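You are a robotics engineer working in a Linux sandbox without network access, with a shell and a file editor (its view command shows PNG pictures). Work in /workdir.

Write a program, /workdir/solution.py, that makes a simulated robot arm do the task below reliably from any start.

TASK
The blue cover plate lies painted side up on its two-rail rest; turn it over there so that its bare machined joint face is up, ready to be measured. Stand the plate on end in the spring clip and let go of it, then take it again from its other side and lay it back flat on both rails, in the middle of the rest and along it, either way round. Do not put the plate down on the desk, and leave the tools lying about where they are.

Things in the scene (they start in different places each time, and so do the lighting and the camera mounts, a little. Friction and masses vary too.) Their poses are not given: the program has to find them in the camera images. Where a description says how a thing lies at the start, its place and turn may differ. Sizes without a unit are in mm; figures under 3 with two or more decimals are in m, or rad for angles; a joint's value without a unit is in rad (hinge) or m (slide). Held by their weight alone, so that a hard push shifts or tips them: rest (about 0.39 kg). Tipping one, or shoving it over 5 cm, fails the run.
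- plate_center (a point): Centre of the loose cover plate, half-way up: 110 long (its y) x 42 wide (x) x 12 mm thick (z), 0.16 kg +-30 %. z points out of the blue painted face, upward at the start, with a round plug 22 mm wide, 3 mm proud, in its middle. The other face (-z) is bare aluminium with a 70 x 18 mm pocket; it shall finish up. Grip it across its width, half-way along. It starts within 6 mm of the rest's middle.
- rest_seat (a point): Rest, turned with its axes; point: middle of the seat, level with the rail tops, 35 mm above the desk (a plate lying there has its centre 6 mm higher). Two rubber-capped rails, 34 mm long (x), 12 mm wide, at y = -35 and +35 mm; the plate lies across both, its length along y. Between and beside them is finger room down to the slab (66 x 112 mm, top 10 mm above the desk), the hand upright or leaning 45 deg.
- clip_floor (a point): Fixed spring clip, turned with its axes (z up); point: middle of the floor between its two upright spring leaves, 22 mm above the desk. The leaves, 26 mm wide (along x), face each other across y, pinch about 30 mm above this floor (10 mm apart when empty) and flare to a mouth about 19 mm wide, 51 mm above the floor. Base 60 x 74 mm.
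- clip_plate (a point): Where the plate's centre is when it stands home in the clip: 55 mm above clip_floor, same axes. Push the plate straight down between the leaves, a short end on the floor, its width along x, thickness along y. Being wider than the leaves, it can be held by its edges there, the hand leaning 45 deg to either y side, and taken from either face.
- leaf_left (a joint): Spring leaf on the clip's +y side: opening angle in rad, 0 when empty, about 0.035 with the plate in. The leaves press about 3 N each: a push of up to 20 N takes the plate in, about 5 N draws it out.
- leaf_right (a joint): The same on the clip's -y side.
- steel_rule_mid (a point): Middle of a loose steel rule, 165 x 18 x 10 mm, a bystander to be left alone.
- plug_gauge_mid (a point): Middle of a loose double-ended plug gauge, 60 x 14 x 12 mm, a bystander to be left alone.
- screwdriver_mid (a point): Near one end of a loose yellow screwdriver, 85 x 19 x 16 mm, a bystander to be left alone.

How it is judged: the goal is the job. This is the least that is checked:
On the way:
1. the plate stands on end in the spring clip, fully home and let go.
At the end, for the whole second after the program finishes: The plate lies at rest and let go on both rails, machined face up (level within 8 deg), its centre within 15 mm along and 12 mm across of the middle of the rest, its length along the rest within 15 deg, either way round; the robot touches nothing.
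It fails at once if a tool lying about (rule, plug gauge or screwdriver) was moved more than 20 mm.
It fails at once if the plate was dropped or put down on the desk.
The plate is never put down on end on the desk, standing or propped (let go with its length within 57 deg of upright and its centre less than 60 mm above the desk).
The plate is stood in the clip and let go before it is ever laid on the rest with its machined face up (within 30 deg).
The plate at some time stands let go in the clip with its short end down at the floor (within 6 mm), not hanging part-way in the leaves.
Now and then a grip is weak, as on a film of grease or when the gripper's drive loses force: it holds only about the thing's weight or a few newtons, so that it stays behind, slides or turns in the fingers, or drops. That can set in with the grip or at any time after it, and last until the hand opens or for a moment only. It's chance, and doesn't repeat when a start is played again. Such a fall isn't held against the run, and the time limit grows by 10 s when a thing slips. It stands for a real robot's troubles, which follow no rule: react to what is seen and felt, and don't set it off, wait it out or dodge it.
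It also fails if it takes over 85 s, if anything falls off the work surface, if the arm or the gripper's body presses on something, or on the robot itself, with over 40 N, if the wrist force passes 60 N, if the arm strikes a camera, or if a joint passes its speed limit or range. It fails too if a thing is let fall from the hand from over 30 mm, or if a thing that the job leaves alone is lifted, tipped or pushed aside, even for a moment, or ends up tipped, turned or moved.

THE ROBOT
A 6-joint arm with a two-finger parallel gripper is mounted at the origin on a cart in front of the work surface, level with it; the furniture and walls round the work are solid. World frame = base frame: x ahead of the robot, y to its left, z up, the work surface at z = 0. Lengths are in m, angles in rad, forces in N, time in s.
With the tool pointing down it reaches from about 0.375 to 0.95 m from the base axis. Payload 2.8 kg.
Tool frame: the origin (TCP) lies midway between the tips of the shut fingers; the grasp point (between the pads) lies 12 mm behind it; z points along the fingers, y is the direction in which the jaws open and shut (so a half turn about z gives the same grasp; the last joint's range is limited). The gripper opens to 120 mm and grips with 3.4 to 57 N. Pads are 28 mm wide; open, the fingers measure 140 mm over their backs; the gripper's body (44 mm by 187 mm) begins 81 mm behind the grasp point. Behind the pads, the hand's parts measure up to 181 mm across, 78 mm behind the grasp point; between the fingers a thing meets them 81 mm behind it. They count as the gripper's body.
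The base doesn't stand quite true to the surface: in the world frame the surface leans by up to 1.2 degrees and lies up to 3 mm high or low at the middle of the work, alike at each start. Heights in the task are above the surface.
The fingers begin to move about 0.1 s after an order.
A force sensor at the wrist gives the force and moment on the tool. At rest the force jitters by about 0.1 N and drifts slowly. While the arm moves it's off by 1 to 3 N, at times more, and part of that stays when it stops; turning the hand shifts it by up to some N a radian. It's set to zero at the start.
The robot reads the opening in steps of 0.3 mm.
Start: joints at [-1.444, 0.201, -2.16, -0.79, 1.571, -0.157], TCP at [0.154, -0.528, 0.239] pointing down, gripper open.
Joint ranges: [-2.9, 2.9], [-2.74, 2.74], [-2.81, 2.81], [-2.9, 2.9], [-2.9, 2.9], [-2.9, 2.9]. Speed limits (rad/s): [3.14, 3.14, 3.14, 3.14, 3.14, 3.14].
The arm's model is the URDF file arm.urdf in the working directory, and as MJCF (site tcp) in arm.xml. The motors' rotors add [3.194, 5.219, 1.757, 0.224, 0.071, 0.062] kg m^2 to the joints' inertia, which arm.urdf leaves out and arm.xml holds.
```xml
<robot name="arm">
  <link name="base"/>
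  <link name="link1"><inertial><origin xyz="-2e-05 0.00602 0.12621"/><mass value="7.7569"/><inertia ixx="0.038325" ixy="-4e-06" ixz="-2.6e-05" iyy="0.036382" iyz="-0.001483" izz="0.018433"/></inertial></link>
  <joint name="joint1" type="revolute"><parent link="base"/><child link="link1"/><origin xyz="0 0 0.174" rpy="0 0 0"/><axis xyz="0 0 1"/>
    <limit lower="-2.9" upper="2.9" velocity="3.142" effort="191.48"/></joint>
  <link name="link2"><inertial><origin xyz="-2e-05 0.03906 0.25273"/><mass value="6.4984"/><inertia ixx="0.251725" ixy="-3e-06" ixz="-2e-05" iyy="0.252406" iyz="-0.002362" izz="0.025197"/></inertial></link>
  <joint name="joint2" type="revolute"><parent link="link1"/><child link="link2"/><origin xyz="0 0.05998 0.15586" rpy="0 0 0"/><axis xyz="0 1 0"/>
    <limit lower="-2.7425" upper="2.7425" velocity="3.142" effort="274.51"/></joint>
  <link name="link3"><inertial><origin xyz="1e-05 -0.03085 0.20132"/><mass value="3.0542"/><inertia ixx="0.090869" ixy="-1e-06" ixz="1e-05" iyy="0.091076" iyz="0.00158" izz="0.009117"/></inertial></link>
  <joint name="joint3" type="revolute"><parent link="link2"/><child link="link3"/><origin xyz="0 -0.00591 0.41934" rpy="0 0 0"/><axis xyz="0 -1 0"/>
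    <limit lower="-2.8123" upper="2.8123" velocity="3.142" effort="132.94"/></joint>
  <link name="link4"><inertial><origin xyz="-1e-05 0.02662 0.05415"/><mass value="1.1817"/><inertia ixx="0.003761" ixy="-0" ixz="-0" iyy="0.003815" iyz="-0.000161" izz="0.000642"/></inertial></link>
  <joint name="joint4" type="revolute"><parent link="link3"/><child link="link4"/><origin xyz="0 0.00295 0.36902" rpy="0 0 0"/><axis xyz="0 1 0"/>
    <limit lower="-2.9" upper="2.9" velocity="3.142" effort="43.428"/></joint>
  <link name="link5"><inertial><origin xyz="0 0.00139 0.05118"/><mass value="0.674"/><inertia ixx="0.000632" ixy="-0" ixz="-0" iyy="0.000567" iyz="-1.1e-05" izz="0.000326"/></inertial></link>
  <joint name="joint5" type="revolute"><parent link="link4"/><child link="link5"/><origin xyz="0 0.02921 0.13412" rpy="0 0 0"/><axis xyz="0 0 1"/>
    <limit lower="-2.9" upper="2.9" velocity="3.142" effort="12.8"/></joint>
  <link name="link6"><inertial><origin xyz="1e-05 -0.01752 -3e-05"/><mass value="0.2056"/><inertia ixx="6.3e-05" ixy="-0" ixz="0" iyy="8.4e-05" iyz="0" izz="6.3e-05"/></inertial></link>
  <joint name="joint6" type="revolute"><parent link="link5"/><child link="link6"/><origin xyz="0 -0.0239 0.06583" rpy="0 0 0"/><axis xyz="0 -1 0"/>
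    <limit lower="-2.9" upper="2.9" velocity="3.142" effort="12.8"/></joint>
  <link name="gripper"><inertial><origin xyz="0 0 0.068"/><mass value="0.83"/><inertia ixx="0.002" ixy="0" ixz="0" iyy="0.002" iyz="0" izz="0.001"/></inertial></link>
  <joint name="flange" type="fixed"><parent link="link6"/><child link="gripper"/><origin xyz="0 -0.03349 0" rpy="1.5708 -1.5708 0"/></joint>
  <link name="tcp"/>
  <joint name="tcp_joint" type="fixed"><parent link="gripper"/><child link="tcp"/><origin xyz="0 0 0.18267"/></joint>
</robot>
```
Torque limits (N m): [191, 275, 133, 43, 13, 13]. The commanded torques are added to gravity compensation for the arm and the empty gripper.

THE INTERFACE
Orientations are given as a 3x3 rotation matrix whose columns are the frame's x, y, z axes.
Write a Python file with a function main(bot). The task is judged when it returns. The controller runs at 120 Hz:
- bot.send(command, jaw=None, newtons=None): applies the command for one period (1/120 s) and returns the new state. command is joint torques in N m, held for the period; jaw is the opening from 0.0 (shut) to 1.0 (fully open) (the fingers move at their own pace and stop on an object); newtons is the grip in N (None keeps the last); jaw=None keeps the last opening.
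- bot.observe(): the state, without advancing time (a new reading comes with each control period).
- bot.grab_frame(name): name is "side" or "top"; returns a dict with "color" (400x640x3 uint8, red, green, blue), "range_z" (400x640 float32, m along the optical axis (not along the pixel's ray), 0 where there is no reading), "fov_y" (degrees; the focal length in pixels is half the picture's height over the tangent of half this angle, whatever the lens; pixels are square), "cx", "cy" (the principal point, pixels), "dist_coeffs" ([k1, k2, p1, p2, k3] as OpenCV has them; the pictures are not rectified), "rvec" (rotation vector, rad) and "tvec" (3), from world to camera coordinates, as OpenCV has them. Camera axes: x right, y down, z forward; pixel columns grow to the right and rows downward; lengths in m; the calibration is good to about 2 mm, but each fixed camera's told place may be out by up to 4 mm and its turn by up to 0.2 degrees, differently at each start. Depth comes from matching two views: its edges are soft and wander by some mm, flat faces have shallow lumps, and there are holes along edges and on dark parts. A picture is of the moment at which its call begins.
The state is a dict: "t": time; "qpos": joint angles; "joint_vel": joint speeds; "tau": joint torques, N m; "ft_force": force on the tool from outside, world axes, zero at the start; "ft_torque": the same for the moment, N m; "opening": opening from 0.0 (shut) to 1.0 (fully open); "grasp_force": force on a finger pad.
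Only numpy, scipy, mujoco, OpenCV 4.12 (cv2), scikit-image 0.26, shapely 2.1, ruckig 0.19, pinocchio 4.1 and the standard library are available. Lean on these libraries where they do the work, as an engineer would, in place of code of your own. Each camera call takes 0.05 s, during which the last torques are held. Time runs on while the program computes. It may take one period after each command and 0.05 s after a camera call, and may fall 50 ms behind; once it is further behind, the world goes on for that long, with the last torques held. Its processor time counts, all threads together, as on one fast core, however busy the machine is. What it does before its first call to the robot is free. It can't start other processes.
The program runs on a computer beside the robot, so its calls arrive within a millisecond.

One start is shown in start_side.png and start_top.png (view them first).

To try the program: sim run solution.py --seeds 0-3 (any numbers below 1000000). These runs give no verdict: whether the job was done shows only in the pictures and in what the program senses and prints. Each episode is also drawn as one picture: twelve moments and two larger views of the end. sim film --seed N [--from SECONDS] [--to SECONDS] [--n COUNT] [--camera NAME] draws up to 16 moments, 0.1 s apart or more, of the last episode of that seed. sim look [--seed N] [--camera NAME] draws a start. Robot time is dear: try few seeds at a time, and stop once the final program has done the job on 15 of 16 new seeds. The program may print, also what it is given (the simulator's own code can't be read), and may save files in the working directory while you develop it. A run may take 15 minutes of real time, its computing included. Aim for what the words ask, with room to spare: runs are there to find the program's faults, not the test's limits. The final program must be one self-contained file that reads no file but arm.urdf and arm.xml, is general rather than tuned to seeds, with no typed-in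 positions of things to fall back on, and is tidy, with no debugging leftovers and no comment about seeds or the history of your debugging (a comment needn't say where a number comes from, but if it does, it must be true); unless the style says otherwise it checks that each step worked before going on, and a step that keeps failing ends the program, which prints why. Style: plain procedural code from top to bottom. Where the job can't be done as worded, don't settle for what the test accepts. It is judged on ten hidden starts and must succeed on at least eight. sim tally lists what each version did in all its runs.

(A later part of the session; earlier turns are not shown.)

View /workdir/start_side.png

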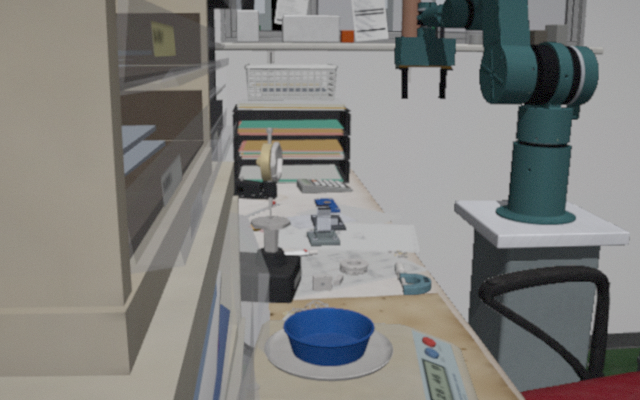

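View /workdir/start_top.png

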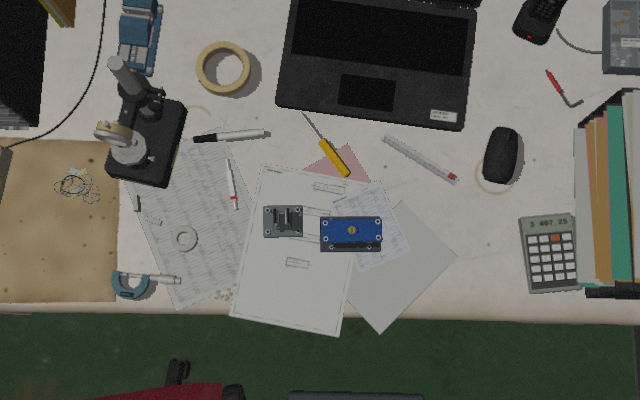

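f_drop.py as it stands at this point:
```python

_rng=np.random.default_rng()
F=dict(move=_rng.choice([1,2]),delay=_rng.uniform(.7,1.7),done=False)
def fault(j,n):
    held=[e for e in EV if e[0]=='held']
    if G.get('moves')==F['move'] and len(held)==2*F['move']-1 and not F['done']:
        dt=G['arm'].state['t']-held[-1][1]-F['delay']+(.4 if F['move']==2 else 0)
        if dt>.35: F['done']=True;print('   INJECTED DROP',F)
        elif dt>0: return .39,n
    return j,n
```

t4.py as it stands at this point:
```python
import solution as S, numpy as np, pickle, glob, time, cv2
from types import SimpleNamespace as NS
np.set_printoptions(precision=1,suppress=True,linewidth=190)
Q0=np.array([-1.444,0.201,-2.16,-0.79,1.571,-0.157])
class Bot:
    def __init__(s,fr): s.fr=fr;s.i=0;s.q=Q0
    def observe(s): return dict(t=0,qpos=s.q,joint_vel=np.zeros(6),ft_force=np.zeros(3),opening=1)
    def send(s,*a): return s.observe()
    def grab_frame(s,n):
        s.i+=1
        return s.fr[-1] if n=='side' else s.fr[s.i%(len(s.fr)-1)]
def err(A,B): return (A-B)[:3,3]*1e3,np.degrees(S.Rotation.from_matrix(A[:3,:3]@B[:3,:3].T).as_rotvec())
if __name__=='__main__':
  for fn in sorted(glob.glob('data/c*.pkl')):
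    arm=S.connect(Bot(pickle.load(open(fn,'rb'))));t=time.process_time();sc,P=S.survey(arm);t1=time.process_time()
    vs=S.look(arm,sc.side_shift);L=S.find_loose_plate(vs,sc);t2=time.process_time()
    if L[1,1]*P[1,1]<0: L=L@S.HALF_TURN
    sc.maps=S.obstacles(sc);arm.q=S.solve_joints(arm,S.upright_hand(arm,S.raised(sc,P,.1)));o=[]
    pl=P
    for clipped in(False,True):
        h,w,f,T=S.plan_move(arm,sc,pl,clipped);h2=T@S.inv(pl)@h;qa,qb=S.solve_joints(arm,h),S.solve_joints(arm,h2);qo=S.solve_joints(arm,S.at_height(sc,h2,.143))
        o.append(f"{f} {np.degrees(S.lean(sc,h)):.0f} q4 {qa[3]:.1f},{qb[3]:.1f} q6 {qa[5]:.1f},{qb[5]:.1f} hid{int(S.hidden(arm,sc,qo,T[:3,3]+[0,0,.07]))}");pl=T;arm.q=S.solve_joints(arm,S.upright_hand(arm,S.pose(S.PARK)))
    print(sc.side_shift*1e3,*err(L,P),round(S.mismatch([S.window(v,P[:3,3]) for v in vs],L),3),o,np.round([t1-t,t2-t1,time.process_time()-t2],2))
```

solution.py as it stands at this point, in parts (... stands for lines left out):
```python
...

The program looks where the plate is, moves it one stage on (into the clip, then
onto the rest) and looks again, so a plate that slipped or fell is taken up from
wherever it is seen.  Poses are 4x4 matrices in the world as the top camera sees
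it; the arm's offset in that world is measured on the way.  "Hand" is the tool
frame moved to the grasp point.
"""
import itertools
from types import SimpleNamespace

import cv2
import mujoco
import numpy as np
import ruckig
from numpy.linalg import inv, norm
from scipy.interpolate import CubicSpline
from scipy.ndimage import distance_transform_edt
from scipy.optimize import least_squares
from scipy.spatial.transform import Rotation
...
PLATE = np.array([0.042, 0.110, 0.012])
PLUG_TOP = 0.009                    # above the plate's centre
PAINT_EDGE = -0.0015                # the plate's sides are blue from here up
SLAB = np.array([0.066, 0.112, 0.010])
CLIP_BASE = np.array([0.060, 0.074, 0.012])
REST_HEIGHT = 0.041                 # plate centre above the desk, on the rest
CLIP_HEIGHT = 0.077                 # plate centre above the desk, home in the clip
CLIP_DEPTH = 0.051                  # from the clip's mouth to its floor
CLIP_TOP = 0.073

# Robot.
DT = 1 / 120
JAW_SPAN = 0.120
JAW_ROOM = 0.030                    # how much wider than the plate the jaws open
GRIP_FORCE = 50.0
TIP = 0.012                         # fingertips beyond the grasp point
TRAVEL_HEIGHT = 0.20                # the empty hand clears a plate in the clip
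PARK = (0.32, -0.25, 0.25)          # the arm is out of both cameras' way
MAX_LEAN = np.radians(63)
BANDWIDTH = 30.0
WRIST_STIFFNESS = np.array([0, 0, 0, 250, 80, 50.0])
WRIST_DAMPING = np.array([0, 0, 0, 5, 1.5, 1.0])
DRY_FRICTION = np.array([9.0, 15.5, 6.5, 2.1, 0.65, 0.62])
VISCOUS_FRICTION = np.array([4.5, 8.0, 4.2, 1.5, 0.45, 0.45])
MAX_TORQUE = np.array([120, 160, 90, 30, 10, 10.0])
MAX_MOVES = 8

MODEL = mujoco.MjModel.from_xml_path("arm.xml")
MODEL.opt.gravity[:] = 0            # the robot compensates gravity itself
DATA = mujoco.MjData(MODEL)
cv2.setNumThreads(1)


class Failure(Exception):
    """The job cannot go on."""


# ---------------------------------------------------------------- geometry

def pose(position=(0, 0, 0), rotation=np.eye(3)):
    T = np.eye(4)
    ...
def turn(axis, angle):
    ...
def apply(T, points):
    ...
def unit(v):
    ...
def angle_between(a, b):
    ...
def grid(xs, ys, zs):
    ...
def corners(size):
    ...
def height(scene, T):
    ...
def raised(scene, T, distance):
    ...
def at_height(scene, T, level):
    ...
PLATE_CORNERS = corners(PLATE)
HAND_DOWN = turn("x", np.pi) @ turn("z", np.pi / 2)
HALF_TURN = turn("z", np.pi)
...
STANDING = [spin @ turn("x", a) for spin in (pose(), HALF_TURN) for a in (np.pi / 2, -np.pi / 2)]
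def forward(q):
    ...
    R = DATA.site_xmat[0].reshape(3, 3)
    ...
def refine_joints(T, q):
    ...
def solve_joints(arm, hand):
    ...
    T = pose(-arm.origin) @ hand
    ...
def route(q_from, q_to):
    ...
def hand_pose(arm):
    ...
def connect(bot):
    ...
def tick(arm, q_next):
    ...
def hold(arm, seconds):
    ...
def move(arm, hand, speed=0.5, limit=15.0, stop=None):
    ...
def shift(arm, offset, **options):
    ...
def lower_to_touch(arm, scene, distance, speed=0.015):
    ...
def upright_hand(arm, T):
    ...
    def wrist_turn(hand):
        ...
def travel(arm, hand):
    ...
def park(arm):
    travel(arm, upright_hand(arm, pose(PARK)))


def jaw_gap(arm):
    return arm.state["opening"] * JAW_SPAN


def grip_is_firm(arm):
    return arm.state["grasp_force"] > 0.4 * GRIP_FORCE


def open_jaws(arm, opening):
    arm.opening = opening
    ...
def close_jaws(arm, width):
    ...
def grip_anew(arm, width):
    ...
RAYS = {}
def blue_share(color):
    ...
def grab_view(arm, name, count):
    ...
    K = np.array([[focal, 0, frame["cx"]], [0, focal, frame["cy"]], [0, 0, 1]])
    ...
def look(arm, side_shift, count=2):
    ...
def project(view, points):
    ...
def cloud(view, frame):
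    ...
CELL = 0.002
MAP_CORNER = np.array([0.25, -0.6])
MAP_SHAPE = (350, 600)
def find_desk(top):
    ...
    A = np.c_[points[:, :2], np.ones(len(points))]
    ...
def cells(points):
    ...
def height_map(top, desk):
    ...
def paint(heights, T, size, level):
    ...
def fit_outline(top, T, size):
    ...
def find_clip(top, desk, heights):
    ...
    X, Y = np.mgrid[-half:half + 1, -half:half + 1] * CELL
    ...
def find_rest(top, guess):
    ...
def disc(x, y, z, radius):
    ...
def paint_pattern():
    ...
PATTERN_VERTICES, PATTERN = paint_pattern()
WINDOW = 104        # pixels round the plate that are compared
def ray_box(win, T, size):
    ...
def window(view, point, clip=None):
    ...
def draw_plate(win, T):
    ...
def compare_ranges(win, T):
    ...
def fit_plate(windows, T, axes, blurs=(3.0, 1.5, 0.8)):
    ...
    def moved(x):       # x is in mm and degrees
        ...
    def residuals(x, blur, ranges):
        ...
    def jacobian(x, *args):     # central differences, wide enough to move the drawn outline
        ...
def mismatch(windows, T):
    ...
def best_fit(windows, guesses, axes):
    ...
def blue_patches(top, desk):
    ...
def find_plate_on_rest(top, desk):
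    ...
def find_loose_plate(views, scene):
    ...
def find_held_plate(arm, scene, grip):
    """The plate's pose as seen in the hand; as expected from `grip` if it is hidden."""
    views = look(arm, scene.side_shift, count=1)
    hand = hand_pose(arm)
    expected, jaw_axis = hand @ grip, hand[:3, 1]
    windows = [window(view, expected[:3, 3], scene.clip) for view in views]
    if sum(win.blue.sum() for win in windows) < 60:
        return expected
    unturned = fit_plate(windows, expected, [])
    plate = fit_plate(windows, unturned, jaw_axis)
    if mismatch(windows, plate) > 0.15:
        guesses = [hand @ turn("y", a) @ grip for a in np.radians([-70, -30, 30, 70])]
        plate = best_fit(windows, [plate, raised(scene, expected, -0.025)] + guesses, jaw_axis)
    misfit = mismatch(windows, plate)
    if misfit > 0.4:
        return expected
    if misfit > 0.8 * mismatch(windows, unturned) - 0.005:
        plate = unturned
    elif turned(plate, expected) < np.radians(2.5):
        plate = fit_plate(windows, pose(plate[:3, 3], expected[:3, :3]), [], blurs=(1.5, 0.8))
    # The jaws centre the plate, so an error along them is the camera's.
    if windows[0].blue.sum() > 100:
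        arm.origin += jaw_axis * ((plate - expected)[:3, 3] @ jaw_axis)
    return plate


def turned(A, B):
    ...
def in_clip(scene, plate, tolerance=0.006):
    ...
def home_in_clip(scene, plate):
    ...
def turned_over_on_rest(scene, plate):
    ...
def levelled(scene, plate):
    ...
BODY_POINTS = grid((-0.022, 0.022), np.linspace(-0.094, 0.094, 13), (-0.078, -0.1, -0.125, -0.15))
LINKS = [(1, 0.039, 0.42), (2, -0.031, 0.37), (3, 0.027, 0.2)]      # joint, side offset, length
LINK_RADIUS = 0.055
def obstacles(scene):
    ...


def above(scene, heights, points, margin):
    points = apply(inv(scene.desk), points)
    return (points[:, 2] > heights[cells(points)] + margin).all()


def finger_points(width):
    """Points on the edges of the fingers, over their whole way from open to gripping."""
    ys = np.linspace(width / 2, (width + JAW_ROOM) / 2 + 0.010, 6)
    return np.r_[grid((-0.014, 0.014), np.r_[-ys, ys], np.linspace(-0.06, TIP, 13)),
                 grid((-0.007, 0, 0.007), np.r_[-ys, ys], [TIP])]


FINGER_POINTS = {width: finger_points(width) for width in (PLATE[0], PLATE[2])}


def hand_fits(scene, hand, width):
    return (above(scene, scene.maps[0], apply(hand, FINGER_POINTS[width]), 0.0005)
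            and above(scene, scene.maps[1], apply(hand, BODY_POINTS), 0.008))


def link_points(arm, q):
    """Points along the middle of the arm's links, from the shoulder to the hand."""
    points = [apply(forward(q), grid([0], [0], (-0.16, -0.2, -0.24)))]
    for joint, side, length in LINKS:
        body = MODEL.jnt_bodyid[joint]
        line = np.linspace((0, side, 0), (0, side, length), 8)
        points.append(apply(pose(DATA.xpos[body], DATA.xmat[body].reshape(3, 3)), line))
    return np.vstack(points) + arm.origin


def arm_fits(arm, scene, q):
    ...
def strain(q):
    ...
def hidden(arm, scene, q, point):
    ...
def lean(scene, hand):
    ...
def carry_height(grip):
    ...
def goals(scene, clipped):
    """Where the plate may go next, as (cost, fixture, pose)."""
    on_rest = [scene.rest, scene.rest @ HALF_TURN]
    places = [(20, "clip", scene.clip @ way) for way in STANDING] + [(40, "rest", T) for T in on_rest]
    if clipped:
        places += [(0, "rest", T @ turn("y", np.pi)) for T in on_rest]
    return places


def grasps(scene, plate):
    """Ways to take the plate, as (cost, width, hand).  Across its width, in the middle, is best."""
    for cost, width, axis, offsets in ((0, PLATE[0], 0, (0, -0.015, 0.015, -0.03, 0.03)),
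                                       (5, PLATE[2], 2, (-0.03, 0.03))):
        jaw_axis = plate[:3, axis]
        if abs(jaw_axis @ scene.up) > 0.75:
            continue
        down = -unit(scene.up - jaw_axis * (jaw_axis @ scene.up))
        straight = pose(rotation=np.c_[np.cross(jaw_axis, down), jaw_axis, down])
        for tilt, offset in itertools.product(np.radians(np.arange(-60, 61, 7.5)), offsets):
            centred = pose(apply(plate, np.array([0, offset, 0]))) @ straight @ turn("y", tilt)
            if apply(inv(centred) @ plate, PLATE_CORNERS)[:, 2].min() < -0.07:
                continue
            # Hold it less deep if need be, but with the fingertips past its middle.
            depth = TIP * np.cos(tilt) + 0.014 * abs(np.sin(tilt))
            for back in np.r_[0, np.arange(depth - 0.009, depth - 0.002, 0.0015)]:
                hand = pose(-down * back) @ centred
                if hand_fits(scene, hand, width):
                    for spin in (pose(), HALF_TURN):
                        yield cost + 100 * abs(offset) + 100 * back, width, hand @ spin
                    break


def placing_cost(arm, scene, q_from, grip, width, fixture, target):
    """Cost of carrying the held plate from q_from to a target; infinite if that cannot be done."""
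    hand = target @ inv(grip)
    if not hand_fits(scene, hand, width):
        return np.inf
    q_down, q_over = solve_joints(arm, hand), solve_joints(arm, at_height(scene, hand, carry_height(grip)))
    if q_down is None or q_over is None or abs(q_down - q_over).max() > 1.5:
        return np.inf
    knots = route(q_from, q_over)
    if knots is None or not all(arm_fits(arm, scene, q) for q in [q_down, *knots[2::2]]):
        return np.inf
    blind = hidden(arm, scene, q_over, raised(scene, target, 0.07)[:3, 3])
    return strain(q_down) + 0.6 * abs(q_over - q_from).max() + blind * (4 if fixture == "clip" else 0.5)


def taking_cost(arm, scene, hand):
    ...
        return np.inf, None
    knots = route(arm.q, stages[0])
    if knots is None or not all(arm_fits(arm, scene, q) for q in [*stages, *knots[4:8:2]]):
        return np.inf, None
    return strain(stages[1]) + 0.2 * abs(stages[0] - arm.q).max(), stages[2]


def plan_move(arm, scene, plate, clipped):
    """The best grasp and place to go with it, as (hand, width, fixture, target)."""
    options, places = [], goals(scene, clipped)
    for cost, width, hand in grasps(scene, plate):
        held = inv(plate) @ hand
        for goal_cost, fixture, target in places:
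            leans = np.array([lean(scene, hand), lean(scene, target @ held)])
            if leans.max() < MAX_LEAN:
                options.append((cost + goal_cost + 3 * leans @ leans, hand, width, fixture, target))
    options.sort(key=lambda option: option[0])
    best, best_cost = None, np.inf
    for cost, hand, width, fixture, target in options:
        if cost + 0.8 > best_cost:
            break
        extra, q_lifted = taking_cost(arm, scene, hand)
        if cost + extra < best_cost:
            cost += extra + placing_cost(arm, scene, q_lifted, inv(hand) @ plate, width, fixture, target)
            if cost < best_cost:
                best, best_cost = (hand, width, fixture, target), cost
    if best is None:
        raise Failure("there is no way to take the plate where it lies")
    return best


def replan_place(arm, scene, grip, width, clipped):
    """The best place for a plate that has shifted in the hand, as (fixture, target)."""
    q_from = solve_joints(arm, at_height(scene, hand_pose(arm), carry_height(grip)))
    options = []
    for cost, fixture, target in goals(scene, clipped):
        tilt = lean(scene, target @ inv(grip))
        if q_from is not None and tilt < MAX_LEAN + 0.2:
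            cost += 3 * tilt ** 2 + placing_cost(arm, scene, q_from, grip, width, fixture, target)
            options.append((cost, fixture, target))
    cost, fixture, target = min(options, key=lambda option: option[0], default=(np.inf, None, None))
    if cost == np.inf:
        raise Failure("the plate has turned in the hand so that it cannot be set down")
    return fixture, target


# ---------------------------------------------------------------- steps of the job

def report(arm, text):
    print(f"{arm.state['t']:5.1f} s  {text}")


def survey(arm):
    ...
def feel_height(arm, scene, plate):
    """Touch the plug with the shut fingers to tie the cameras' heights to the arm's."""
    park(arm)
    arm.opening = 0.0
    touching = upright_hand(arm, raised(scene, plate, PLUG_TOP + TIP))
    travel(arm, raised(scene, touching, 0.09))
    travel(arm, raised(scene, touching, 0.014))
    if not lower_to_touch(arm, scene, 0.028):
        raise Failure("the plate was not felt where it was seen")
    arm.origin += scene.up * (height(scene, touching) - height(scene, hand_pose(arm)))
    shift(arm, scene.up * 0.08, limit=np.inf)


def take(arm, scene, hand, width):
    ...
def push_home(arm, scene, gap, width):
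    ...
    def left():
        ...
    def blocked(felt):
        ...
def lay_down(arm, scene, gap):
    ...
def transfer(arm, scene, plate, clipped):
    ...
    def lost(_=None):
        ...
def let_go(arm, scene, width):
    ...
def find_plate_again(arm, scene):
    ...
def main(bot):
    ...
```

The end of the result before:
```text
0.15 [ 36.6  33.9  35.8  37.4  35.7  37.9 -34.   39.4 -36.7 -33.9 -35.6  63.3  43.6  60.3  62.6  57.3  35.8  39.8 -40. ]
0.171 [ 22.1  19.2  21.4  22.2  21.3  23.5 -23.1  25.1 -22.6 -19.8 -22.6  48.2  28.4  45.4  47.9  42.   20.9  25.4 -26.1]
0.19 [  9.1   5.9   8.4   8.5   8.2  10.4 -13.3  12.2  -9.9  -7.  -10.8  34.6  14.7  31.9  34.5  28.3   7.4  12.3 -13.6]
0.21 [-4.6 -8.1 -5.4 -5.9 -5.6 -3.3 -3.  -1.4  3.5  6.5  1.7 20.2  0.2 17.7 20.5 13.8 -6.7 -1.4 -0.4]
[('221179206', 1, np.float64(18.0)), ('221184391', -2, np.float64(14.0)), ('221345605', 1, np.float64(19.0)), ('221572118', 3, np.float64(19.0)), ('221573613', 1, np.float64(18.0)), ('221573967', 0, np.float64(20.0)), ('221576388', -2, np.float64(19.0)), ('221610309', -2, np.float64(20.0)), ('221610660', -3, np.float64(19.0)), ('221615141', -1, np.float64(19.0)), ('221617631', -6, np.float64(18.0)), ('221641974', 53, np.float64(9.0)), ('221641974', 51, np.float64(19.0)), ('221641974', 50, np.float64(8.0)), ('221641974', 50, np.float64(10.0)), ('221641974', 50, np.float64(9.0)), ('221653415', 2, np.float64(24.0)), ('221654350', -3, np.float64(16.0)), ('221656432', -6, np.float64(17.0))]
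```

```bash
cd /workdir; python - <<'E'
s=open('solution.py').read()
def rep(a,b,n=1):
    global s
    assert s.count(a)>=1,a
    s=s.replace(a,b)
rep("JAW_ROOM = 0.030                    # how much wider than the plate the jaws open\n","")
rep("MAX_MOVES = 8\n","MAX_MOVES = 8\nSIDE_STEPS = (0, 0.004, -0.004, 0.008, -0.008)      # tried in turn if the plate meets a leaf's top\n")
rep("import itertools\n","import itertools\nfrom collections import namedtuple\nfrom functools import cache\n")
rep('''class Failure(Exception):''','''Jaws = namedtuple("Jaws", "width opening")      # the gap when gripping and when open


class Failure(Exception):''')
rep("    elif turned(plate, expected) < np.radians(2.5):\n","    elif turned(plate, expected) < np.radians(5):       # too little to tell from no turn\n")
a=s.index("def finger_points");b=s.index("def link_points")
s=s[:a]+'''@cache
def finger_points(jaws):
    """Points on the edges of the fingers, over their whole way from open to gripping."""
    ys = np.linspace(jaws.width / 2, jaws.opening / 2 + 0.010, 6)
    return np.r_[grid((-0.014, 0.014), np.r_[-ys, ys], np.linspace(-0.06, TIP, 13)),
                 grid((-0.007, 0, 0.007), np.r_[-ys, ys], [TIP])]


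def hand_fits(scene, hand, jaws):
    return (above(scene, scene.maps[0], apply(hand, finger_points(jaws)), 0.0005)
            and above(scene, scene.maps[1], apply(hand, BODY_POINTS), 0.008))


'''+s[b:]
a=s.index("def grasps(");b=s.index("def placing_cost")
s=s[:a]+'''def straight_in(scene, jaw_axis):
    """The direction nearest to straight down that is square to the jaws."""
    return -unit(scene.up - jaw_axis * (jaw_axis @ scene.up))


def grasps(scene, plate):
    """Ways to take the plate, as (cost, jaws, hand).  Across its width, in the middle, is best;
    the others are for a plate that has fallen close to something or on its edge."""
    along = (0, -0.015, 0.015, -0.03, 0.03, -0.042, 0.042)
    for cost, axis, room, offsets in ((0, 0, 0.030, along), (2, 0, 0.010, along),
                                      (5, 2, 0.024, (-0.03, 0.03)), (9, 1, 0.010, [0])):
        jaws, jaw_axis = Jaws(PLATE[axis], PLATE[axis] + room), plate[:3, axis]
        if abs(jaw_axis @ scene.up) > 0.75:
            continue
        down = straight_in(scene, jaw_axis)
        straight = pose(rotation=np.c_[np.cross(jaw_axis, down), jaw_axis, down])
        for tilt in np.radians(np.arange(-60, 61, 7.5)):
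            leaning = straight @ turn("y", tilt)
            depth = TIP * np.cos(tilt) + 0.014 * abs(np.sin(tilt))
            for offset in offsets:
                centred = pose(apply(plate, np.array([0, offset, 0]))) @ leaning
                if apply(inv(centred) @ plate, PLATE_CORNERS)[:, 2].min() < -0.07:      # the palm
                    continue
                # Hold it less deep if need be, but with the fingertips past its middle.
                for back in np.r_[0, np.arange(depth - 0.009, depth - 0.002, 0.0015)]:
                    hand = pose(-down * back) @ centred
                    if hand_fits(scene, hand, jaws):
                        for spin in (pose(), HALF_TURN):
                            yield cost + 100 * (abs(offset) + back), jaws, hand @ spin
                        break


'''+s[b:]
a=s.index("def placing_cost");b=s.index("# ---------------------------------------------------------------- steps of the job")
s=s[:a]+s[a:b].replace("width","jaws")+s[b:]
a=s.index("def replan_place");b=s.index("# ---------------------------------------------------------------- steps of the job")
s=s[:a]+'''def replan_place(arm, scene, grip, jaws, places):
    """The best of the places for the plate as it now sits in the hand, as (fixture, target)."""
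    q_from = solve_joints(arm, at_height(scene, hand_pose(arm), carry_height(grip)))
    best, best_cost = None, np.inf
    for cost, fixture, target in places:
        tilt = lean(scene, target @ inv(grip))
        if q_from is not None and tilt < MAX_LEAN + 0.2:
            cost += 3 * tilt ** 2 + placing_cost(arm, scene, q_from, grip, jaws, fixture, target)
            if cost < best_cost:
                best, best_cost = (fixture, target), cost
    if best is None:
        raise Failure("the plate cannot be set down as it sits in the hand")
    return best


'''+s[b:]
rep('''def plan_move(arm, scene, plate, clipped):''','''def plan_move(arm, scene, plate, places):''')
rep("    options, places = [], goals(scene, clipped)\n","    options = []\n")
rep("    shift(arm, scene.up * 0.08, limit=np.inf)","    shift(arm, scene.up * 0.08, limit=30)")
a=s.index("def take(")
s=s[:a]+'''def take(arm, scene, hand, jaws):
    """Come down round the plate and grip it; True if it is held."""
    arm.opening = jaws.opening
    travel(arm, at_height(scene, hand, max(0.12, height(scene, hand) + 0.11)))
    down = straight_in(scene, hand[:3, 1])
    if not move(arm, pose(-down * 0.035) @ hand, limit=10):
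        return False
    hold(arm, 0.1)
    if not (move(arm, pose(-down * 0.005) @ hand, speed=0.08, limit=6) and move(arm, hand, speed=0.02, limit=4)):
        if height(scene, hand_pose(arm)) - height(scene, hand) > 0.004:
            return False
        shift(arm, scene.up * 0.001, limit=30)
    return close_jaws(arm, jaws.width) or grip_anew(arm, jaws.width)


def push_home(arm, scene, gap, width):
    """Push the held plate down the `gap` to the clip's floor.  False if it met the top of a leaf."""
    hold(arm, 0.1)
    floor = height(scene, hand_pose(arm)) - gap

    def left():
        return height(scene, hand_pose(arm)) - floor

    def blocked(felt):      # only the pinch of the leaves may take a strong push
        return felt @ scene.up > (9 if left() > CLIP_DEPTH - 0.006 else 23 if left() > 0.010 else 12)

    if not shift(arm, -scene.up * (gap + 0.008), speed=0.03, limit=30, stop=blocked):
        return left() < CLIP_DEPTH - 0.012
    report(arm, "the fingers slid down the plate: gripping anew")
    if grip_anew(arm, width):
        shift(arm, -scene.up * 0.036, speed=0.025, limit=22)
    return True


def lay_down(arm, scene, gap):
    """Lower the held plate by the `gap` onto what is under it.  False if it met something too high."""
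    floor = height(scene, hand_pose(arm)) - gap
    if shift(arm, -scene.up * (gap - 0.008), speed=0.08, limit=7):
        lower_to_touch(arm, scene, 0.015)
    return height(scene, hand_pose(arm)) - floor < 0.010


def slipped(seen, expected, tolerance):
    return norm((seen - expected)[:3, 3]) > tolerance or turned(seen, expected) > np.radians(4)


def lift_clear(arm, scene, plate, width):
    """Lift the plate just clear of its support and see that it came along.  Returns its pose in
    the hand, or None if it stayed behind or was put back."""
    grip = inv(hand_pose(arm)) @ plate
    grip[1, 3] = 0          # the jaws centre it
    from_clip = in_clip(scene, plate)
    rise = max(0.015, from_clip * (CLIP_HEIGHT + CLIP_DEPTH + 0.012 - height(scene, plate)))
    start = height(scene, hand_pose(arm))
    free = shift(arm, scene.up * rise, speed=0.12, limit=25, stop=lambda _: not holding(arm, width))
    seen = find_held_plate(arm, scene, grip)
    if not holding(arm, width):
        report(arm, "the plate stayed behind")
        return None
    if free and grip_is_firm(arm) and not slipped(seen, hand_pose(arm) @ grip, 0.006 if arm.calibrated else 0.010):
        return grip
    report(arm, "the grip is not holding")
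    if not from_clip:
        lay_down(arm, scene, height(scene, hand_pose(arm)) - start)
        return None
    if in_clip(scene, seen) and push_home(arm, scene, height(scene, seen) - CLIP_HEIGHT, width):
        return None
    return inv(hand_pose(arm)) @ find_held_plate(arm, scene, grip)


def carry(arm, scene, grip, width, fixture, target):
    """Bring the plate over the fixture and look at it there.  Returns its pose in the hand, or
    None if it fell."""
    def lost(_=None):
        return not holding(arm, width)

    level = carry_height(grip)
    move(arm, at_height(scene, hand_pose(arm), level), limit=35, stop=lost)
    if not lost() and move(arm, at_height(scene, target @ inv(grip), level), stop=lost) and fixture == "rest":
        move(arm, raised(scene, target, 0.025) @ inv(grip), speed=0.25, limit=8, stop=lost)
    seen = None if lost() else find_held_plate(arm, scene, grip)
    if lost():
        report(arm, "the plate fell out of the fingers")
        return None
    expected = hand_pose(arm) @ grip
    if slipped(seen, expected, 0.008 if arm.calibrated else 0.016):
        report(arm, "the plate has shifted in the fingers")
    elif fixture == "clip" and not arm.calibrated:
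        # Its place across its thickness is known by touch, so an error that way is the camera's.
        arm.origin += target[:3, 2] * ((seen - expected)[:3, 3] @ target[:3, 2])
        arm.calibrated = True
    return inv(hand_pose(arm)) @ seen


def set_down(arm, scene, grip, jaws, fixture, target, places):
    """Carry the plate to its target and seat it there.  Returns when it may be let go, or is lost."""
    strikes = 0
    for _ in range(len(SIDE_STEPS) + 3):
        if lean(scene, target @ inv(grip)) > MAX_LEAN or not hand_fits(scene, target @ inv(grip), jaws):
            fixture, target = replan_place(arm, scene, grip, jaws, places)
        grip = carry(arm, scene, grip, jaws.width, fixture, target)
        if grip is None:
            return
        plate = hand_pose(arm) @ grip
        if turned(plate, target) > np.radians(12) or norm((plate - target)[:2, 3]) > 0.025:
            continue
        gap, side_step = (CLIP_DEPTH + 0.010, SIDE_STEPS[strikes]) if fixture == "clip" else (0.020, 0)
        ready = raised(scene, target, gap) @ pose((0, 0, side_step)) @ inv(grip)
        if not move(arm, ready, speed=0.1, limit=8):
            continue
        if push_home(arm, scene, gap, jaws.width) if fixture == "clip" else lay_down(arm, scene, gap):
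            return
        report(arm, f"the plate met the {fixture} too high")
        strikes += fixture == "clip"
        if strikes == len(SIDE_STEPS) and fixture == "clip":
            places = [place for place in places if place[1] == "rest"]
            fixture, target = replan_place(arm, scene, grip, jaws, places)
    raise Failure(f"the plate could not be set down on the {fixture}")


def let_go(arm, scene, jaws):
    """Open the hand, draw it up and take the arm out of view."""
    if jaw_gap(arm) > 0.003:
        open_jaws(arm, jaws.opening)
    move(arm, at_height(scene, hand_pose(arm), TRAVEL_HEIGHT), limit=30)
    park(arm)


def find_plate_again(arm, scene):
    for _ in range(3):
        views = look(arm, scene.side_shift)
        plate = find_loose_plate(views, scene)
        if plate is not None:
            scene.rest = find_rest(views[0], scene.rest)
            return levelled(scene, plate)
    raise Failure("the plate cannot be seen any more")


def main(bot):
    arm = connect(bot)
    try:
        scene, plate = survey(arm)
        feel_height(arm, scene, plate)
        clipped = False
        for _ in range(MAX_MOVES):
            scene.maps, places = obstacles(scene), goals(scene, clipped)
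            hand, jaws, fixture, target = plan_move(arm, scene, plate, places)
            report(arm, f"taking the plate to the {fixture}")
            if not take(arm, scene, hand, jaws):
                report(arm, "the grasp missed")
            elif (grip := lift_clear(arm, scene, plate, jaws.width)) is not None:
                set_down(arm, scene, grip, jaws, fixture, target, places)
            let_go(arm, scene, jaws)

            plate = find_plate_again(arm, scene)
            if home_in_clip(scene, plate):
                clipped = True
                report(arm, "the plate stands home in the clip")
            if clipped and turned_over_on_rest(scene, plate):
                report(arm, "done: the plate lies on the rest, machined face up")
                return
        raise Failure(f"the job is not done after {MAX_MOVES} moves")
    except Failure as failure:
        report(arm, f"stopped: {failure}")
'''
rep('''def grip_is_firm''','''def holding(arm, width):
    return jaw_gap(arm) > width - 0.004


def grip_is_firm''')
rep('''    """Where the plate may go next, as (cost, fixture, pose)."""''','''    """Where the plate may go next, as (cost, fixture, pose).  Back on the rest painted side up
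    is a last resort; machined side up is allowed only once it has stood in the clip."""''')
open('solution.py','w').write(s)
E
sed -i 's/S.plan_move(arm,sc,pl,clipped)/S.plan_move(arm,sc,pl,S.goals(sc,clipped))/' t4.py
cat > f_drop.py <<'E'

_rng=np.random.default_rng()
F=dict(move=int(_rng.choice([1,2])),delay=round(_rng.uniform(.5,2.1),2),t0=None,done=False)
def fault(j,n):
    held=[e for e in EV if e[0]=='held']
    if F['t0'] is None and len(held)==2*F['move']-1: F['t0']=held[-1][1]+F['delay']-(.3 if F['move']==2 else 0)
    if F['t0'] and 0<G['arm'].state['t']-F['t0']<.4:
        if not F['done']: F['done']=True;print('   INJECTED DROP',F)
        return .37,n
    return j,n
E
cat solution.py wrap.py f_drop.py > devd.py; rm data/r2211*; sim run devd.py --seeds 15,19-29 > out.txt; grep -v "held\b.*gf 50\|drawn\|printed" out.txt | cut -c1-150
```

```text
seed 15: ran (43.36 s, 3.51 s of it while the program computed)
  peaks (forces smoothed over 0.04 s; joint_speed as a share of its limit): {'wrist_N': 19.7, 'joint_speed': 0.57}
       plan Jaws(width=np.float64(0.042), opening=np.float64(0.07200000000000001)) grip [0. 0. 0.] lean 45 45 [ 0.4  0.8 -1.9 -0.7  0.9  2.2] [-0.6  0
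      6.2 s  taking the plate to the clip
       INJECTED DROP {'move': 1, 'delay': 1.65, 't0': 12.075000000000001, 'done': True}
     12.7 s  the plate fell out of the fingers
       loose [ -93.5 -206.8   27.3] [82.9 18.2  0.3] 0.092
       plan Jaws(width=np.float64(0.042), opening=np.float64(0.07200000000000001)) grip [ 0.  22.7  0.9] lean 15 22 [-0.4  0.5 -2.5 -1.2  1.8 -2.2] [-
     14.9 s  taking the plate to the clip
       push left 50.7 pinch [1.7 1.4 2.1] end [-3.6 -1.6 18. ]
     23.3 s  the plate met the clip too high
       push left 0.6 pinch [2.6 4.3 8.5] end [-4.9 -2.2 20.6]
       loose [ 1.3 -1.3  1.6] [90.  0.  0.] 0.073
     29.3 s  the plate stands home in the clip
       plan Jaws(width=np.float64(0.042), opening=np.float64(0.07200000000000001)) grip [-0.  0.  0.] lean 45 45 [ 0.   0.9 -2.5 -1.9  0.8 -1.6] [-0.2
     29.3 s  taking the plate to the rest
       lay left 2.3 [-1.7 -1.7  3.9]
       loose [ 1.2 -0.2 -1.6] [ 179.5   -0.3 -178.7] 0.03
     41.5 s  done: the plate lies on the rest, machined face up
       data/r221883384.pkl min gf held 49.2 rest moved [ 0.4 -0.1  0. ] [-0. -0.  0.]
seed 19: ran (42.08 s, 3.29 s of it while the program computed)
  peaks (forces smoothed over 0.04 s; joint_speed as a share of its limit): {'wrist_N': 16.45, 'joint_speed': 0.57}
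       plan Jaws(width=np.float64(0.042), opening=np.float64(0.07200000000000001)) grip [0. 0. 0.] lean 45 45 [-0.5  0.7 -2.3 -1.1  2.3  1. ] [ 0.6  0
      5.8 s  taking the plate to the clip
       INJECTED DROP {'move': 1, 'delay': 1.22, 't0': 11.1117, 'done': True}
     12.0 s  the plate fell out of the fingers
       loose [-45.2 104.1 -30. ] [43.4 -3.4  0. ] 0.006
       plan Jaws(width=np.float64(0.042), opening=np.float64(0.07200000000000001)) grip [ 0.  -0.6  9.4] lean 45 42 [-0.2  0.7 -2.1 -0.6  2.1  0.5] [ 
     14.4 s  taking the plate to the clip
       push left -0.7 pinch [2.  2.1 8.1] end [-3.4  2.7 19.9]
       loose [1.  0.3 0. ] [-90.   0.   0.] 0.024
     27.8 s  the plate stands home in the clip
       plan Jaws(width=np.float64(0.042), opening=np.float64(0.07200000000000001)) grip [-0. -0. -0.] lean 45 45 [-0.   0.7 -2.4 -1.4  2.3  1.3] [ 0.2
     27.8 s  taking the plate to the rest
       lay left -0.3 [-1.7  2.1  4.9]
       loose [ 1.3 -0.8 -2.4] [ 179.8   -0.6 -177.5] 0.022
     40.3 s  done: the plate lies on the rest, machined face up
       data/r221875378.pkl min gf held 50.0 rest moved [ 0.7 -1.   0. ] [-0.  -0.   0.1]
seed 20: ran (33.04 s, 2.5 s of it while the program computed)
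  peaks (forces smoothed over 0.04 s; joint_speed as a share of its limit): {'wrist_N': 15.39, 'joint_speed': 0.55}
       plan Jaws(width=np.float64(0.042), opening=np.float64(0.07200000000000001)) grip [0. 0. 0.] lean 45 45 [-0.6  0.6 -2.3 -0.8  2.1  0.7] [ 0.5  0
      5.6 s  taking the plate to the clip
       INJECTED DROP {'move': 1, 'delay': 2.08, 't0': 12.0633, 'done': True}
       12.5 held [  0.5  -4.7 -32.9] [ 0.  0. -0.] mm 0.028 origin [-4.3 -1.1  0.3] gf 0
     12.5 s  the plate has shifted in the fingers
       push left 3.2 pinch [ 2.7  1.8 11.2] end [-5.   1.6 19.6]
       loose [ 2.2 -0.   0. ] [-90.   0.   0.] 0.015
     18.3 s  the plate stands home in the clip
       plan Jaws(width=np.float64(0.042), opening=np.float64(0.07200000000000001)) grip [0. 0. 0.] lean 45 45 [-0.1  0.6 -2.2 -0.8  2.3  1. ] [ 0.1  1
     18.3 s  taking the plate to the rest
       lay left 0.2 [-0.7  2.1  4.5]
       loose [-0.9 -1.4 -1.1] [  -3.3   -0.2 -179.8] 0.099
     31.2 s  done: the plate lies on the rest, machined face up
       data/r221864066.pkl min gf held 49.8 rest moved [ 0.5 -0.5  0. ] [ 0.   0.  -0.1]
seed 21: ran (41.94 s, 3.62 s of it while the program computed)
  peaks (forces smoothed over 0.04 s; joint_speed as a share of its limit): {'wrist_N': 16.12, 'joint_speed': 0.57}
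       plan Jaws(width=np.float64(0.042), opening=np.float64(0.07200000000000001)) grip [ 0. -0.  0.] lean 45 45 [ 0.5  0.8 -2.  -0.8  0.9  2.3] [-0.4
      6.3 s  taking the plate to the clip
       10.6 held [1.9 0.2 0.5] [-0.  0. -0.] mm 0.01 origin [ 2.1 -0.   6.8] gf 27
       INJECTED DROP {'move': 1, 'delay': 0.59, 't0': 11.1983, 'done': True}
     12.3 s  the plate fell out of the fingers
       loose [ 3.  -2.9  0.3] [3.1 0.4 1.1] 0.004
       plan Jaws(width=np.float64(0.042), opening=np.float64(0.07200000000000001)) grip [-0. -0.  0.] lean 45 45 [-0.1  1.  -2.4 -1.7  2.4  1.5] [ 0.2
     14.5 s  taking the plate to the clip
       push left 3.1 pinch [2.2 3.6 8.4] end [-4.6  5.6 19.4]
       loose [ 1.6 -0.8  0.9] [-90.   0.   0.] 0.053
     27.7 s  the plate stands home in the clip
       plan Jaws(width=np.float64(0.042), opening=np.float64(0.07200000000000001)) grip [-0. -0.  0.] lean 45 45 [-0.5  0.6 -2.2 -0.9  2.3  1. ] [ 0.5
     27.7 s  taking the plate to the rest
       lay left 0.9 [-2.  -0.6  4.4]
       loose [ 0.7  0.  -0.2] [-179.9    0.1  179.9] 0.02
     39.9 s  done: the plate lies on the rest, machined face up
       data/r221872214.pkl min gf held 27.0 rest moved [ 1.7 -0.1  0. ] [ 0.   0.  -0.1]
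seed 22: ran (40.92 s, 3.27 s of it while the program computed)
  peaks (forces smoothed over 0.04 s; joint_speed as a share of its limit): {'wrist_N': 17.66, 'joint_speed': 0.58}
       plan Jaws(width=np.float64(0.042), opening=np.float64(0.07200000000000001)) grip [ 0. -0. -0.] lean 45 45 [-0.4  0.7 -2.2 -0.8  2.2  0.8] [ 0.6
      5.6 s  taking the plate to the clip
       push left 2.4 pinch [ 2.8  1.8 10.9] end [-6.4  2.4 22.2]
       loose [ 1.2 -0.1  1.5] [-90.   0.   0.] 0.031
     17.9 s  the plate stands home in the clip
       plan Jaws(width=np.float64(0.042), opening=np.float64(0.07200000000000001)) grip [ 0. -0. -0.] lean 45 45 [-0.1  0.6 -2.4 -1.1  2.3  1. ] [ 0.2
     17.9 s  taking the plate to the rest
       INJECTED DROP {'move': 2, 'delay': 1.16, 't0': 24.151699999999998, 'done': True}
     25.2 s  the plate fell out of the fingers
       loose [ -1.9 105.5 -27.6] [165.6  -7.2 177.9] 0.019
       plan Jaws(width=np.float64(0.042), opening=np.float64(0.07200000000000001)) grip [ 0.  -0.4 -3. ] lean 2 7 [ 0.1  0.8 -2.4 -1.6  1.6  1.7] [-0.
     27.3 s  taking the plate to the rest
       lay left 0.6 [-3.5  0.2  6.6]
       loose [-1.5  0.2  0.3] [  -1.5    1.  -179.3] 0.088
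     39.1 s  done: the plate lies on the rest, machined face up
       data/r221925899.pkl min gf held 50.0 rest moved [0.3 0.1 0. ] [-0.2 -0.   8.4]
seed 23: ran (41.2 s, 3.12 s of it while the program computed)
  peaks (forces smoothed over 0.04 s; joint_speed as a share of its limit): {'wrist_N': 15.72, 'joint_speed': 0.57}
       plan Jaws(width=np.float64(0.042), opening=np.float64(0.07200000000000001)) grip [ 0. -0.  0.] lean 45 45 [ 0.5  0.8 -1.8 -0.6  0.9  2.3] [-0.4
      5.9 s  taking the plate to the clip
       push left -2.1 pinch [ 2.7  1.3 10.6] end [-4.4 -1.8 18.4]
       loose [0.  0.6 0. ] [90.  0.  0.] 0.037
     17.9 s  the plate stands home in the clip
       plan Jaws(width=np.float64(0.042), opening=np.float64(0.07200000000000001)) grip [0. 0. 0.] lean 45 45 [ 0.2  0.7 -2.2 -1.2  0.8  1.9] [-0.   1
     17.9 s  taking the plate to the rest
       INJECTED DROP {'move': 2, 'delay': 0.85, 't0': 23.758300000000002, 'done': True}
     24.9 s  the plate fell out of the fingers
       loose [ -33.1 -110.2  -25.3] [ 177.7   11.5 -179.2] 0.015
       plan Jaws(width=np.float64(0.042), opening=np.float64(0.07200000000000001)) grip [0. 0. 0.] lean 8 4 [ 0.1  0.8 -2.3 -1.6  1.4  1.8] [ 0.2  0.8
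     27.2 s  taking the plate to the rest
       lay left -1.0 [-2.2 -0.9  4.3]
       loose [ 1.2  0.7 -1.7] [-179.9   -0.3 -179.8] 0.011
     39.4 s  done: the plate lies on the rest, machined face up
       data/r221928295.pkl min gf held 49.9 rest moved [ 0.8 -0.3  0. ] [ 0.   0.  -0.1]
seed 24: ran (43.71 s, 4.0 s of it while the program computed)
  peaks (forces smoothed over 0.04 s; joint_speed as a share of its limit): {'wrist_N': 15.62, 'joint_speed': 0.57}
       plan Jaws(width=np.float64(0.042), opening=np.float64(0.07200000000000001)) grip [0. 0. 0.] lean 45 45 [ 0.1  1.1 -2.3 -1.9  0.8  1.4] [-0.1  0
      5.4 s  taking the plate to the clip
       INJECTED DROP {'move': 1, 'delay': 1.84, 't0': 11.6317, 'done': True}
       12.3 held [-0.  0.  0.] [ 0. -0.  0.] mm 1.372 origin [-2.2 -0.5 -0.5] gf 0
     12.3 s  the plate fell out of the fingers
       loose [-36.5 356.6 -37. ] [148.6  -1.2  -2. ] 0.007
       plan Jaws(width=np.float64(0.042), opening=np.float64(0.07200000000000001)) grip [ 0.   0.  13.5] lean 37 52 [ 0.6  0.8 -1.9 -0.5  1.2 -0.4] [-
     15.5 s  taking the plate to the clip
       20.9 held [-2.2  2.2 -3.4] [ 0. -0.  0.] mm 0.107 origin [-2.2 -0.5 -0.5] gf 48
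       23.9 held [-2.4  7.1 -2.6] [ 0. -0.  0.] mm 0.061 origin [-5.  -0.3 -0.5] gf 48
       push left 0.5 pinch [ 1.6  1.7 10.2] end [-4.6 -1.9 18.1]
       loose [-2.2  0.2  0. ] [90.  0.  0.] 0.046
     29.6 s  the plate stands home in the clip
       plan Jaws(width=np.float64(0.042), opening=np.float64(0.07200000000000001)) grip [0. 0. 0.] lean 45 45 [ 0.5  0.6 -2.1 -0.7  0.9 -0.8] [-0.5  0
     29.6 s  taking the plate to the rest
       lay left -0.2 [-1.1  0.7  4.1]
       loose [ 0.6 -0.4 -1. ] [  -0.5   -1.  -179.8] 0.022
     41.9 s  done: the plate lies on the rest, machined face up
       data/r221945546.pkl min gf held 47.6 rest moved [1. 0. 0.] [-0.  -0.   0.7]
seed 25: ran (41.18 s, 3.55 s of it while the program computed)
  peaks (forces smoothed over 0.04 s; joint_speed as a share of its limit): {'wrist_N': 16.83, 'joint_speed': 0.57}
       plan Jaws(width=np.float64(0.042), opening=np.float64(0.07200000000000001)) grip [0. 0. 0.] lean 45 45 [ 0.4  0.8 -2.3 -1.2  0.8  2. ] [-0.5  0
      5.4 s  taking the plate to the clip
       push left -0.9 pinch [ 3.5  1.8 10.3] end [-6.1  0.6 18.6]
       loose [-0.5 -0.7 -0. ] [90.  0.  0.] 0.121
     17.3 s  the plate stands home in the clip
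       plan Jaws(width=np.float64(0.042), opening=np.float64(0.07200000000000001)) grip [ 0.  0. -0.] lean 45 45 [ 0.   1.1 -2.4 -2.1  0.8  1.2] [-0.3
     17.3 s  taking the plate to the rest
       INJECTED DROP {'move': 2, 'delay': 1.93, 't0': 24.2383, 'done': True}
     25.2 s  the plate fell out of the fingers
       loose [-5.4  5.5 -1.2] [ 171.2   -1.  -177. ] 0.023
       plan Jaws(width=np.float64(0.042), opening=np.float64(0.07200000000000001)) grip [0. 0. 0.] lean 0 0 [ 0.1  0.8 -2.5 -1.7  1.6  1.7] [ 0.1  0.8
     27.6 s  taking the plate to the rest
       lay left 2.3 [-2.8 -0.2  5.8]
       loose [ 0.2 -2.1 -0.9] [  0.3   0.7 179.5] 0.024
     39.3 s  done: the plate lies on the rest, machined face up
       data/r221944684.pkl min gf held 49.8 rest moved [ 0.5 -0.   0. ] [ 0.   0.  -0.2]
seed 26: ran (41.18 s, 3.25 s of it while the program computed)
  peaks (forces smoothed over 0.04 s; joint_speed as a share of its limit): {'wrist_N': 15.25, 'joint_speed': 0.57}
       plan Jaws(width=np.float64(0.042), opening=np.float64(0.07200000000000001)) grip [0. 0. 0.] lean 45 45 [-0.1  0.7 -2.3 -1.1  2.3  1. ] [ 0.2  0
      5.7 s  taking the plate to the clip
       INJECTED DROP {'move': 1, 'delay': 0.76, 't0': 10.6517, 'done': True}
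     11.8 s  the plate fell out of the fingers
       loose [-84.2  -3.3 -32.1] [  8.    0.3 179.8] 0.028
       plan Jaws(width=np.float64(0.042), opening=np.float64(0.07200000000000001)) grip [  0.   -0.  -10.9] lean 45 45 [-0.2  0.7 -2.5 -1.1  2.2  0.8]
     13.8 s  taking the plate to the clip
       push left -0.6 pinch [2.4 3.3 8.9] end [-3.6  5.1 18.1]
       loose [ 0.5  0.3 -0. ] [90.  0.  0.] 0.038
     27.0 s  the plate stands home in the clip
       plan Jaws(width=np.float64(0.042), opening=np.float64(0.07200000000000001)) grip [0. 0. 0.] lean 45 45 [ 0.2  0.7 -2.4 -1.4  0.8  1.8] [-0.2  0
     27.0 s  taking the plate to the rest
       lay left -0.3 [-2.2 -1.8  6.6]
       loose [ 0.5  0.2 -0.8] [ -1.4   0.8 178.7] 0.024
     39.3 s  done: the plate lies on the rest, machined face up
       data/r221978976.pkl min gf held 49.9 rest moved [ 1.7 -0.1  0. ] [ 0.   0.  -0.4]
seed 27: ran (51.97 s, 4.14 s of it while the program computed)
  peaks (forces smoothed over 0.04 s; joint_speed as a share of its limit): {'wrist_N': 15.73, 'joint_speed': 0.56}
       plan Jaws(width=np.float64(0.042), opening=np.float64(0.07200000000000001)) grip [-0. -0.  0.] lean 45 45 [-0.5  0.7 -2.3 -0.9  2.2  0.8] [ 0.3
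      5.2 s  taking the plate to the clip
       INJECTED DROP {'move': 1, 'delay': 1.26, 't0': 10.818299999999999, 'done': True}
     11.7 s  the plate fell out of the fingers
       loose [ 52.3  64.  -28.1] [  8.8  -0.5 -18.4] 0.002
       plan Jaws(width=np.float64(0.11), opening=np.float64(0.12)) grip [ 0.9 -0.   2.8] lean 1 18 [-0.1  0.8 -2.3 -1.6  1.6 -0.3] [-0.2  0.6 -2.3 -1.
     14.0 s  taking the plate to the rest
       lay left 1.9 [-2.3  1.8  6.6]
       loose [-0.3 -0.3  0.7] [-0.  -0.8  1.3] 0.007
       plan Jaws(width=np.float64(0.042), opening=np.float64(0.07200000000000001)) grip [-0.  0.  0.] lean 45 45 [-0.5  0.7 -2.3 -0.9  2.2  0.8] [ 0.3
     25.3 s  taking the plate to the clip
       push left 0.2 pinch [1.8 2.5 6.7] end [-3.2  3.4 18.6]
       loose [2.8 0.1 0. ] [-90.   0.   0.] 0.029
     38.0 s  the plate stands home in the clip
       plan Jaws(width=np.float64(0.042), opening=np.float64(0.07200000000000001)) grip [-0.  0.  0.] lean 45 45 [-0.2  0.7 -2.2 -1.1  2.3  1.2] [ 0.1
     38.0 s  taking the plate to the rest
       lay left 1.4 [-1.1  1.4  4.5]
       loose [ 0.8 -0.8 -0.5] [ -0.5  -0.6 179.1] 0.025
     50.2 s  done: the plate lies on the rest, machined face up
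       data/r221997370.pkl min gf held 50.0 rest moved [ 0.3 -1.   0. ] [-0.  -0.   1.2]
seed 28: ran (55.33 s, 4.3 s of it while the program computed)
  peaks (forces smoothed over 0.04 s; joint_speed as a share of its limit): {'wrist_N': 18.25, 'joint_speed': 0.57}
       plan Jaws(width=np.float64(0.042), opening=np.float64(0.07200000000000001)) grip [ 0. -0.  0.] lean 45 45 [-0.1  1.  -2.3 -1.7  2.4  1.5] [ 0.1
      6.0 s  taking the plate to the clip
       push left 1.0 pinch [2.5 4.5 7.7] end [-4.   5.8 19. ]
       loose [-0.1  0.1 -0. ] [-90.   0.   0.] 0.024
     18.1 s  the plate stands home in the clip
       plan Jaws(width=np.float64(0.042), opening=np.float64(0.07200000000000001)) grip [0. 0. 0.] lean 37 53 [-0.4  0.6 -2.1 -0.6  2.   0.7] [ 0.5  0
     18.1 s  taking the plate to the rest
       INJECTED DROP {'move': 2, 'delay': 1.74, 't0': 24.564999999999998, 'done': True}
     25.4 s  the plate fell out of the fingers
       loose [103.2 -18.6 -35.9] [14.   1.3  0.1] 0.004
       plan Jaws(width=np.float64(0.042), opening=np.float64(0.07200000000000001)) grip [ 0.   0.  13.9] lean 45 45 [ 0.4  1.  -1.8 -1.   0.8  1.9] [-
     28.0 s  taking the plate to the clip
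       push left -1.4 pinch [ 3.2  1.7 11.6] end [-5.6 -0.6 21.9]
       loose [ 0.9 -0.5  0. ] [90.  0.  0.] 0.117
     41.0 s  the plate stands home in the clip
       plan Jaws(width=np.float64(0.042), opening=np.float64(0.07200000000000001)) grip [0. 0. 0.] lean 45 45 [ 0.1  1.1 -2.4 -2.2  0.8  1.2] [-0.1  1
     41.0 s  taking the plate to the rest
       lay left -0.4 [-1.5 -1.7  3.9]
       loose [ 0.5 -0.4 -1.6] [-180.     0.6 -179.7] 0.016
     53.5 s  done: the plate lies on the rest, machined face up
       data/r222015517.pkl min gf held 50.0 rest moved [-4.   1.5 -0.1] [-0.  -0.   0.8]
seed 29: ran (31.6 s, 2.42 s of it while the program computed)
  peaks (forces smoothed over 0.04 s; joint_speed as a share of its limit): {'wrist_N': 15.26, 'joint_speed': 0.57}
       plan Jaws(width=np.float64(0.042), opening=np.float64(0.07200000000000001)) grip [-0.  0.  0.] lean 45 45 [ 0.5  0.7 -2.3 -1.1  0.9  2.1] [-0.6
      5.8 s  taking the plate to the clip
       INJECTED DROP {'move': 1, 'delay': 2.0, 't0': 11.9583, 'done': True}
       12.4 held [ -0.3   1.1 -32.2] [0. 0. 0.] mm 0.03 origin [-2.5 -0.2 -0.9] gf 0
     12.4 s  the plate has shifted in the fingers
       push left 4.5 pinch [2.7 3.3 9.5] end [-3.9  2.2 20.1]
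       loose [ 2.2 -0.1  0. ] [90.  0.  0.] 0.032
     17.5 s  the plate stands home in the clip
       plan Jaws(width=np.float64(0.042), opening=np.float64(0.07200000000000001)) grip [0. 0. 0.] lean 45 45 [-0.   0.9 -2.4 -1.9  0.8  1.4] [-0.2  0
     17.5 s  taking the plate to the rest
       lay left 1.3 [-1.7 -1.1  5.1]
       loose [ 0.4 -0.4 -0.8] [  -0.7    0.9 -179.5] 0.027
     29.8 s  done: the plate lies on the rest, machined face up
       data/r221986526.pkl min gf held 30.8 rest moved [ 0.6 -0.   0. ] [ 0.   0.  -0.2]
12 run
```

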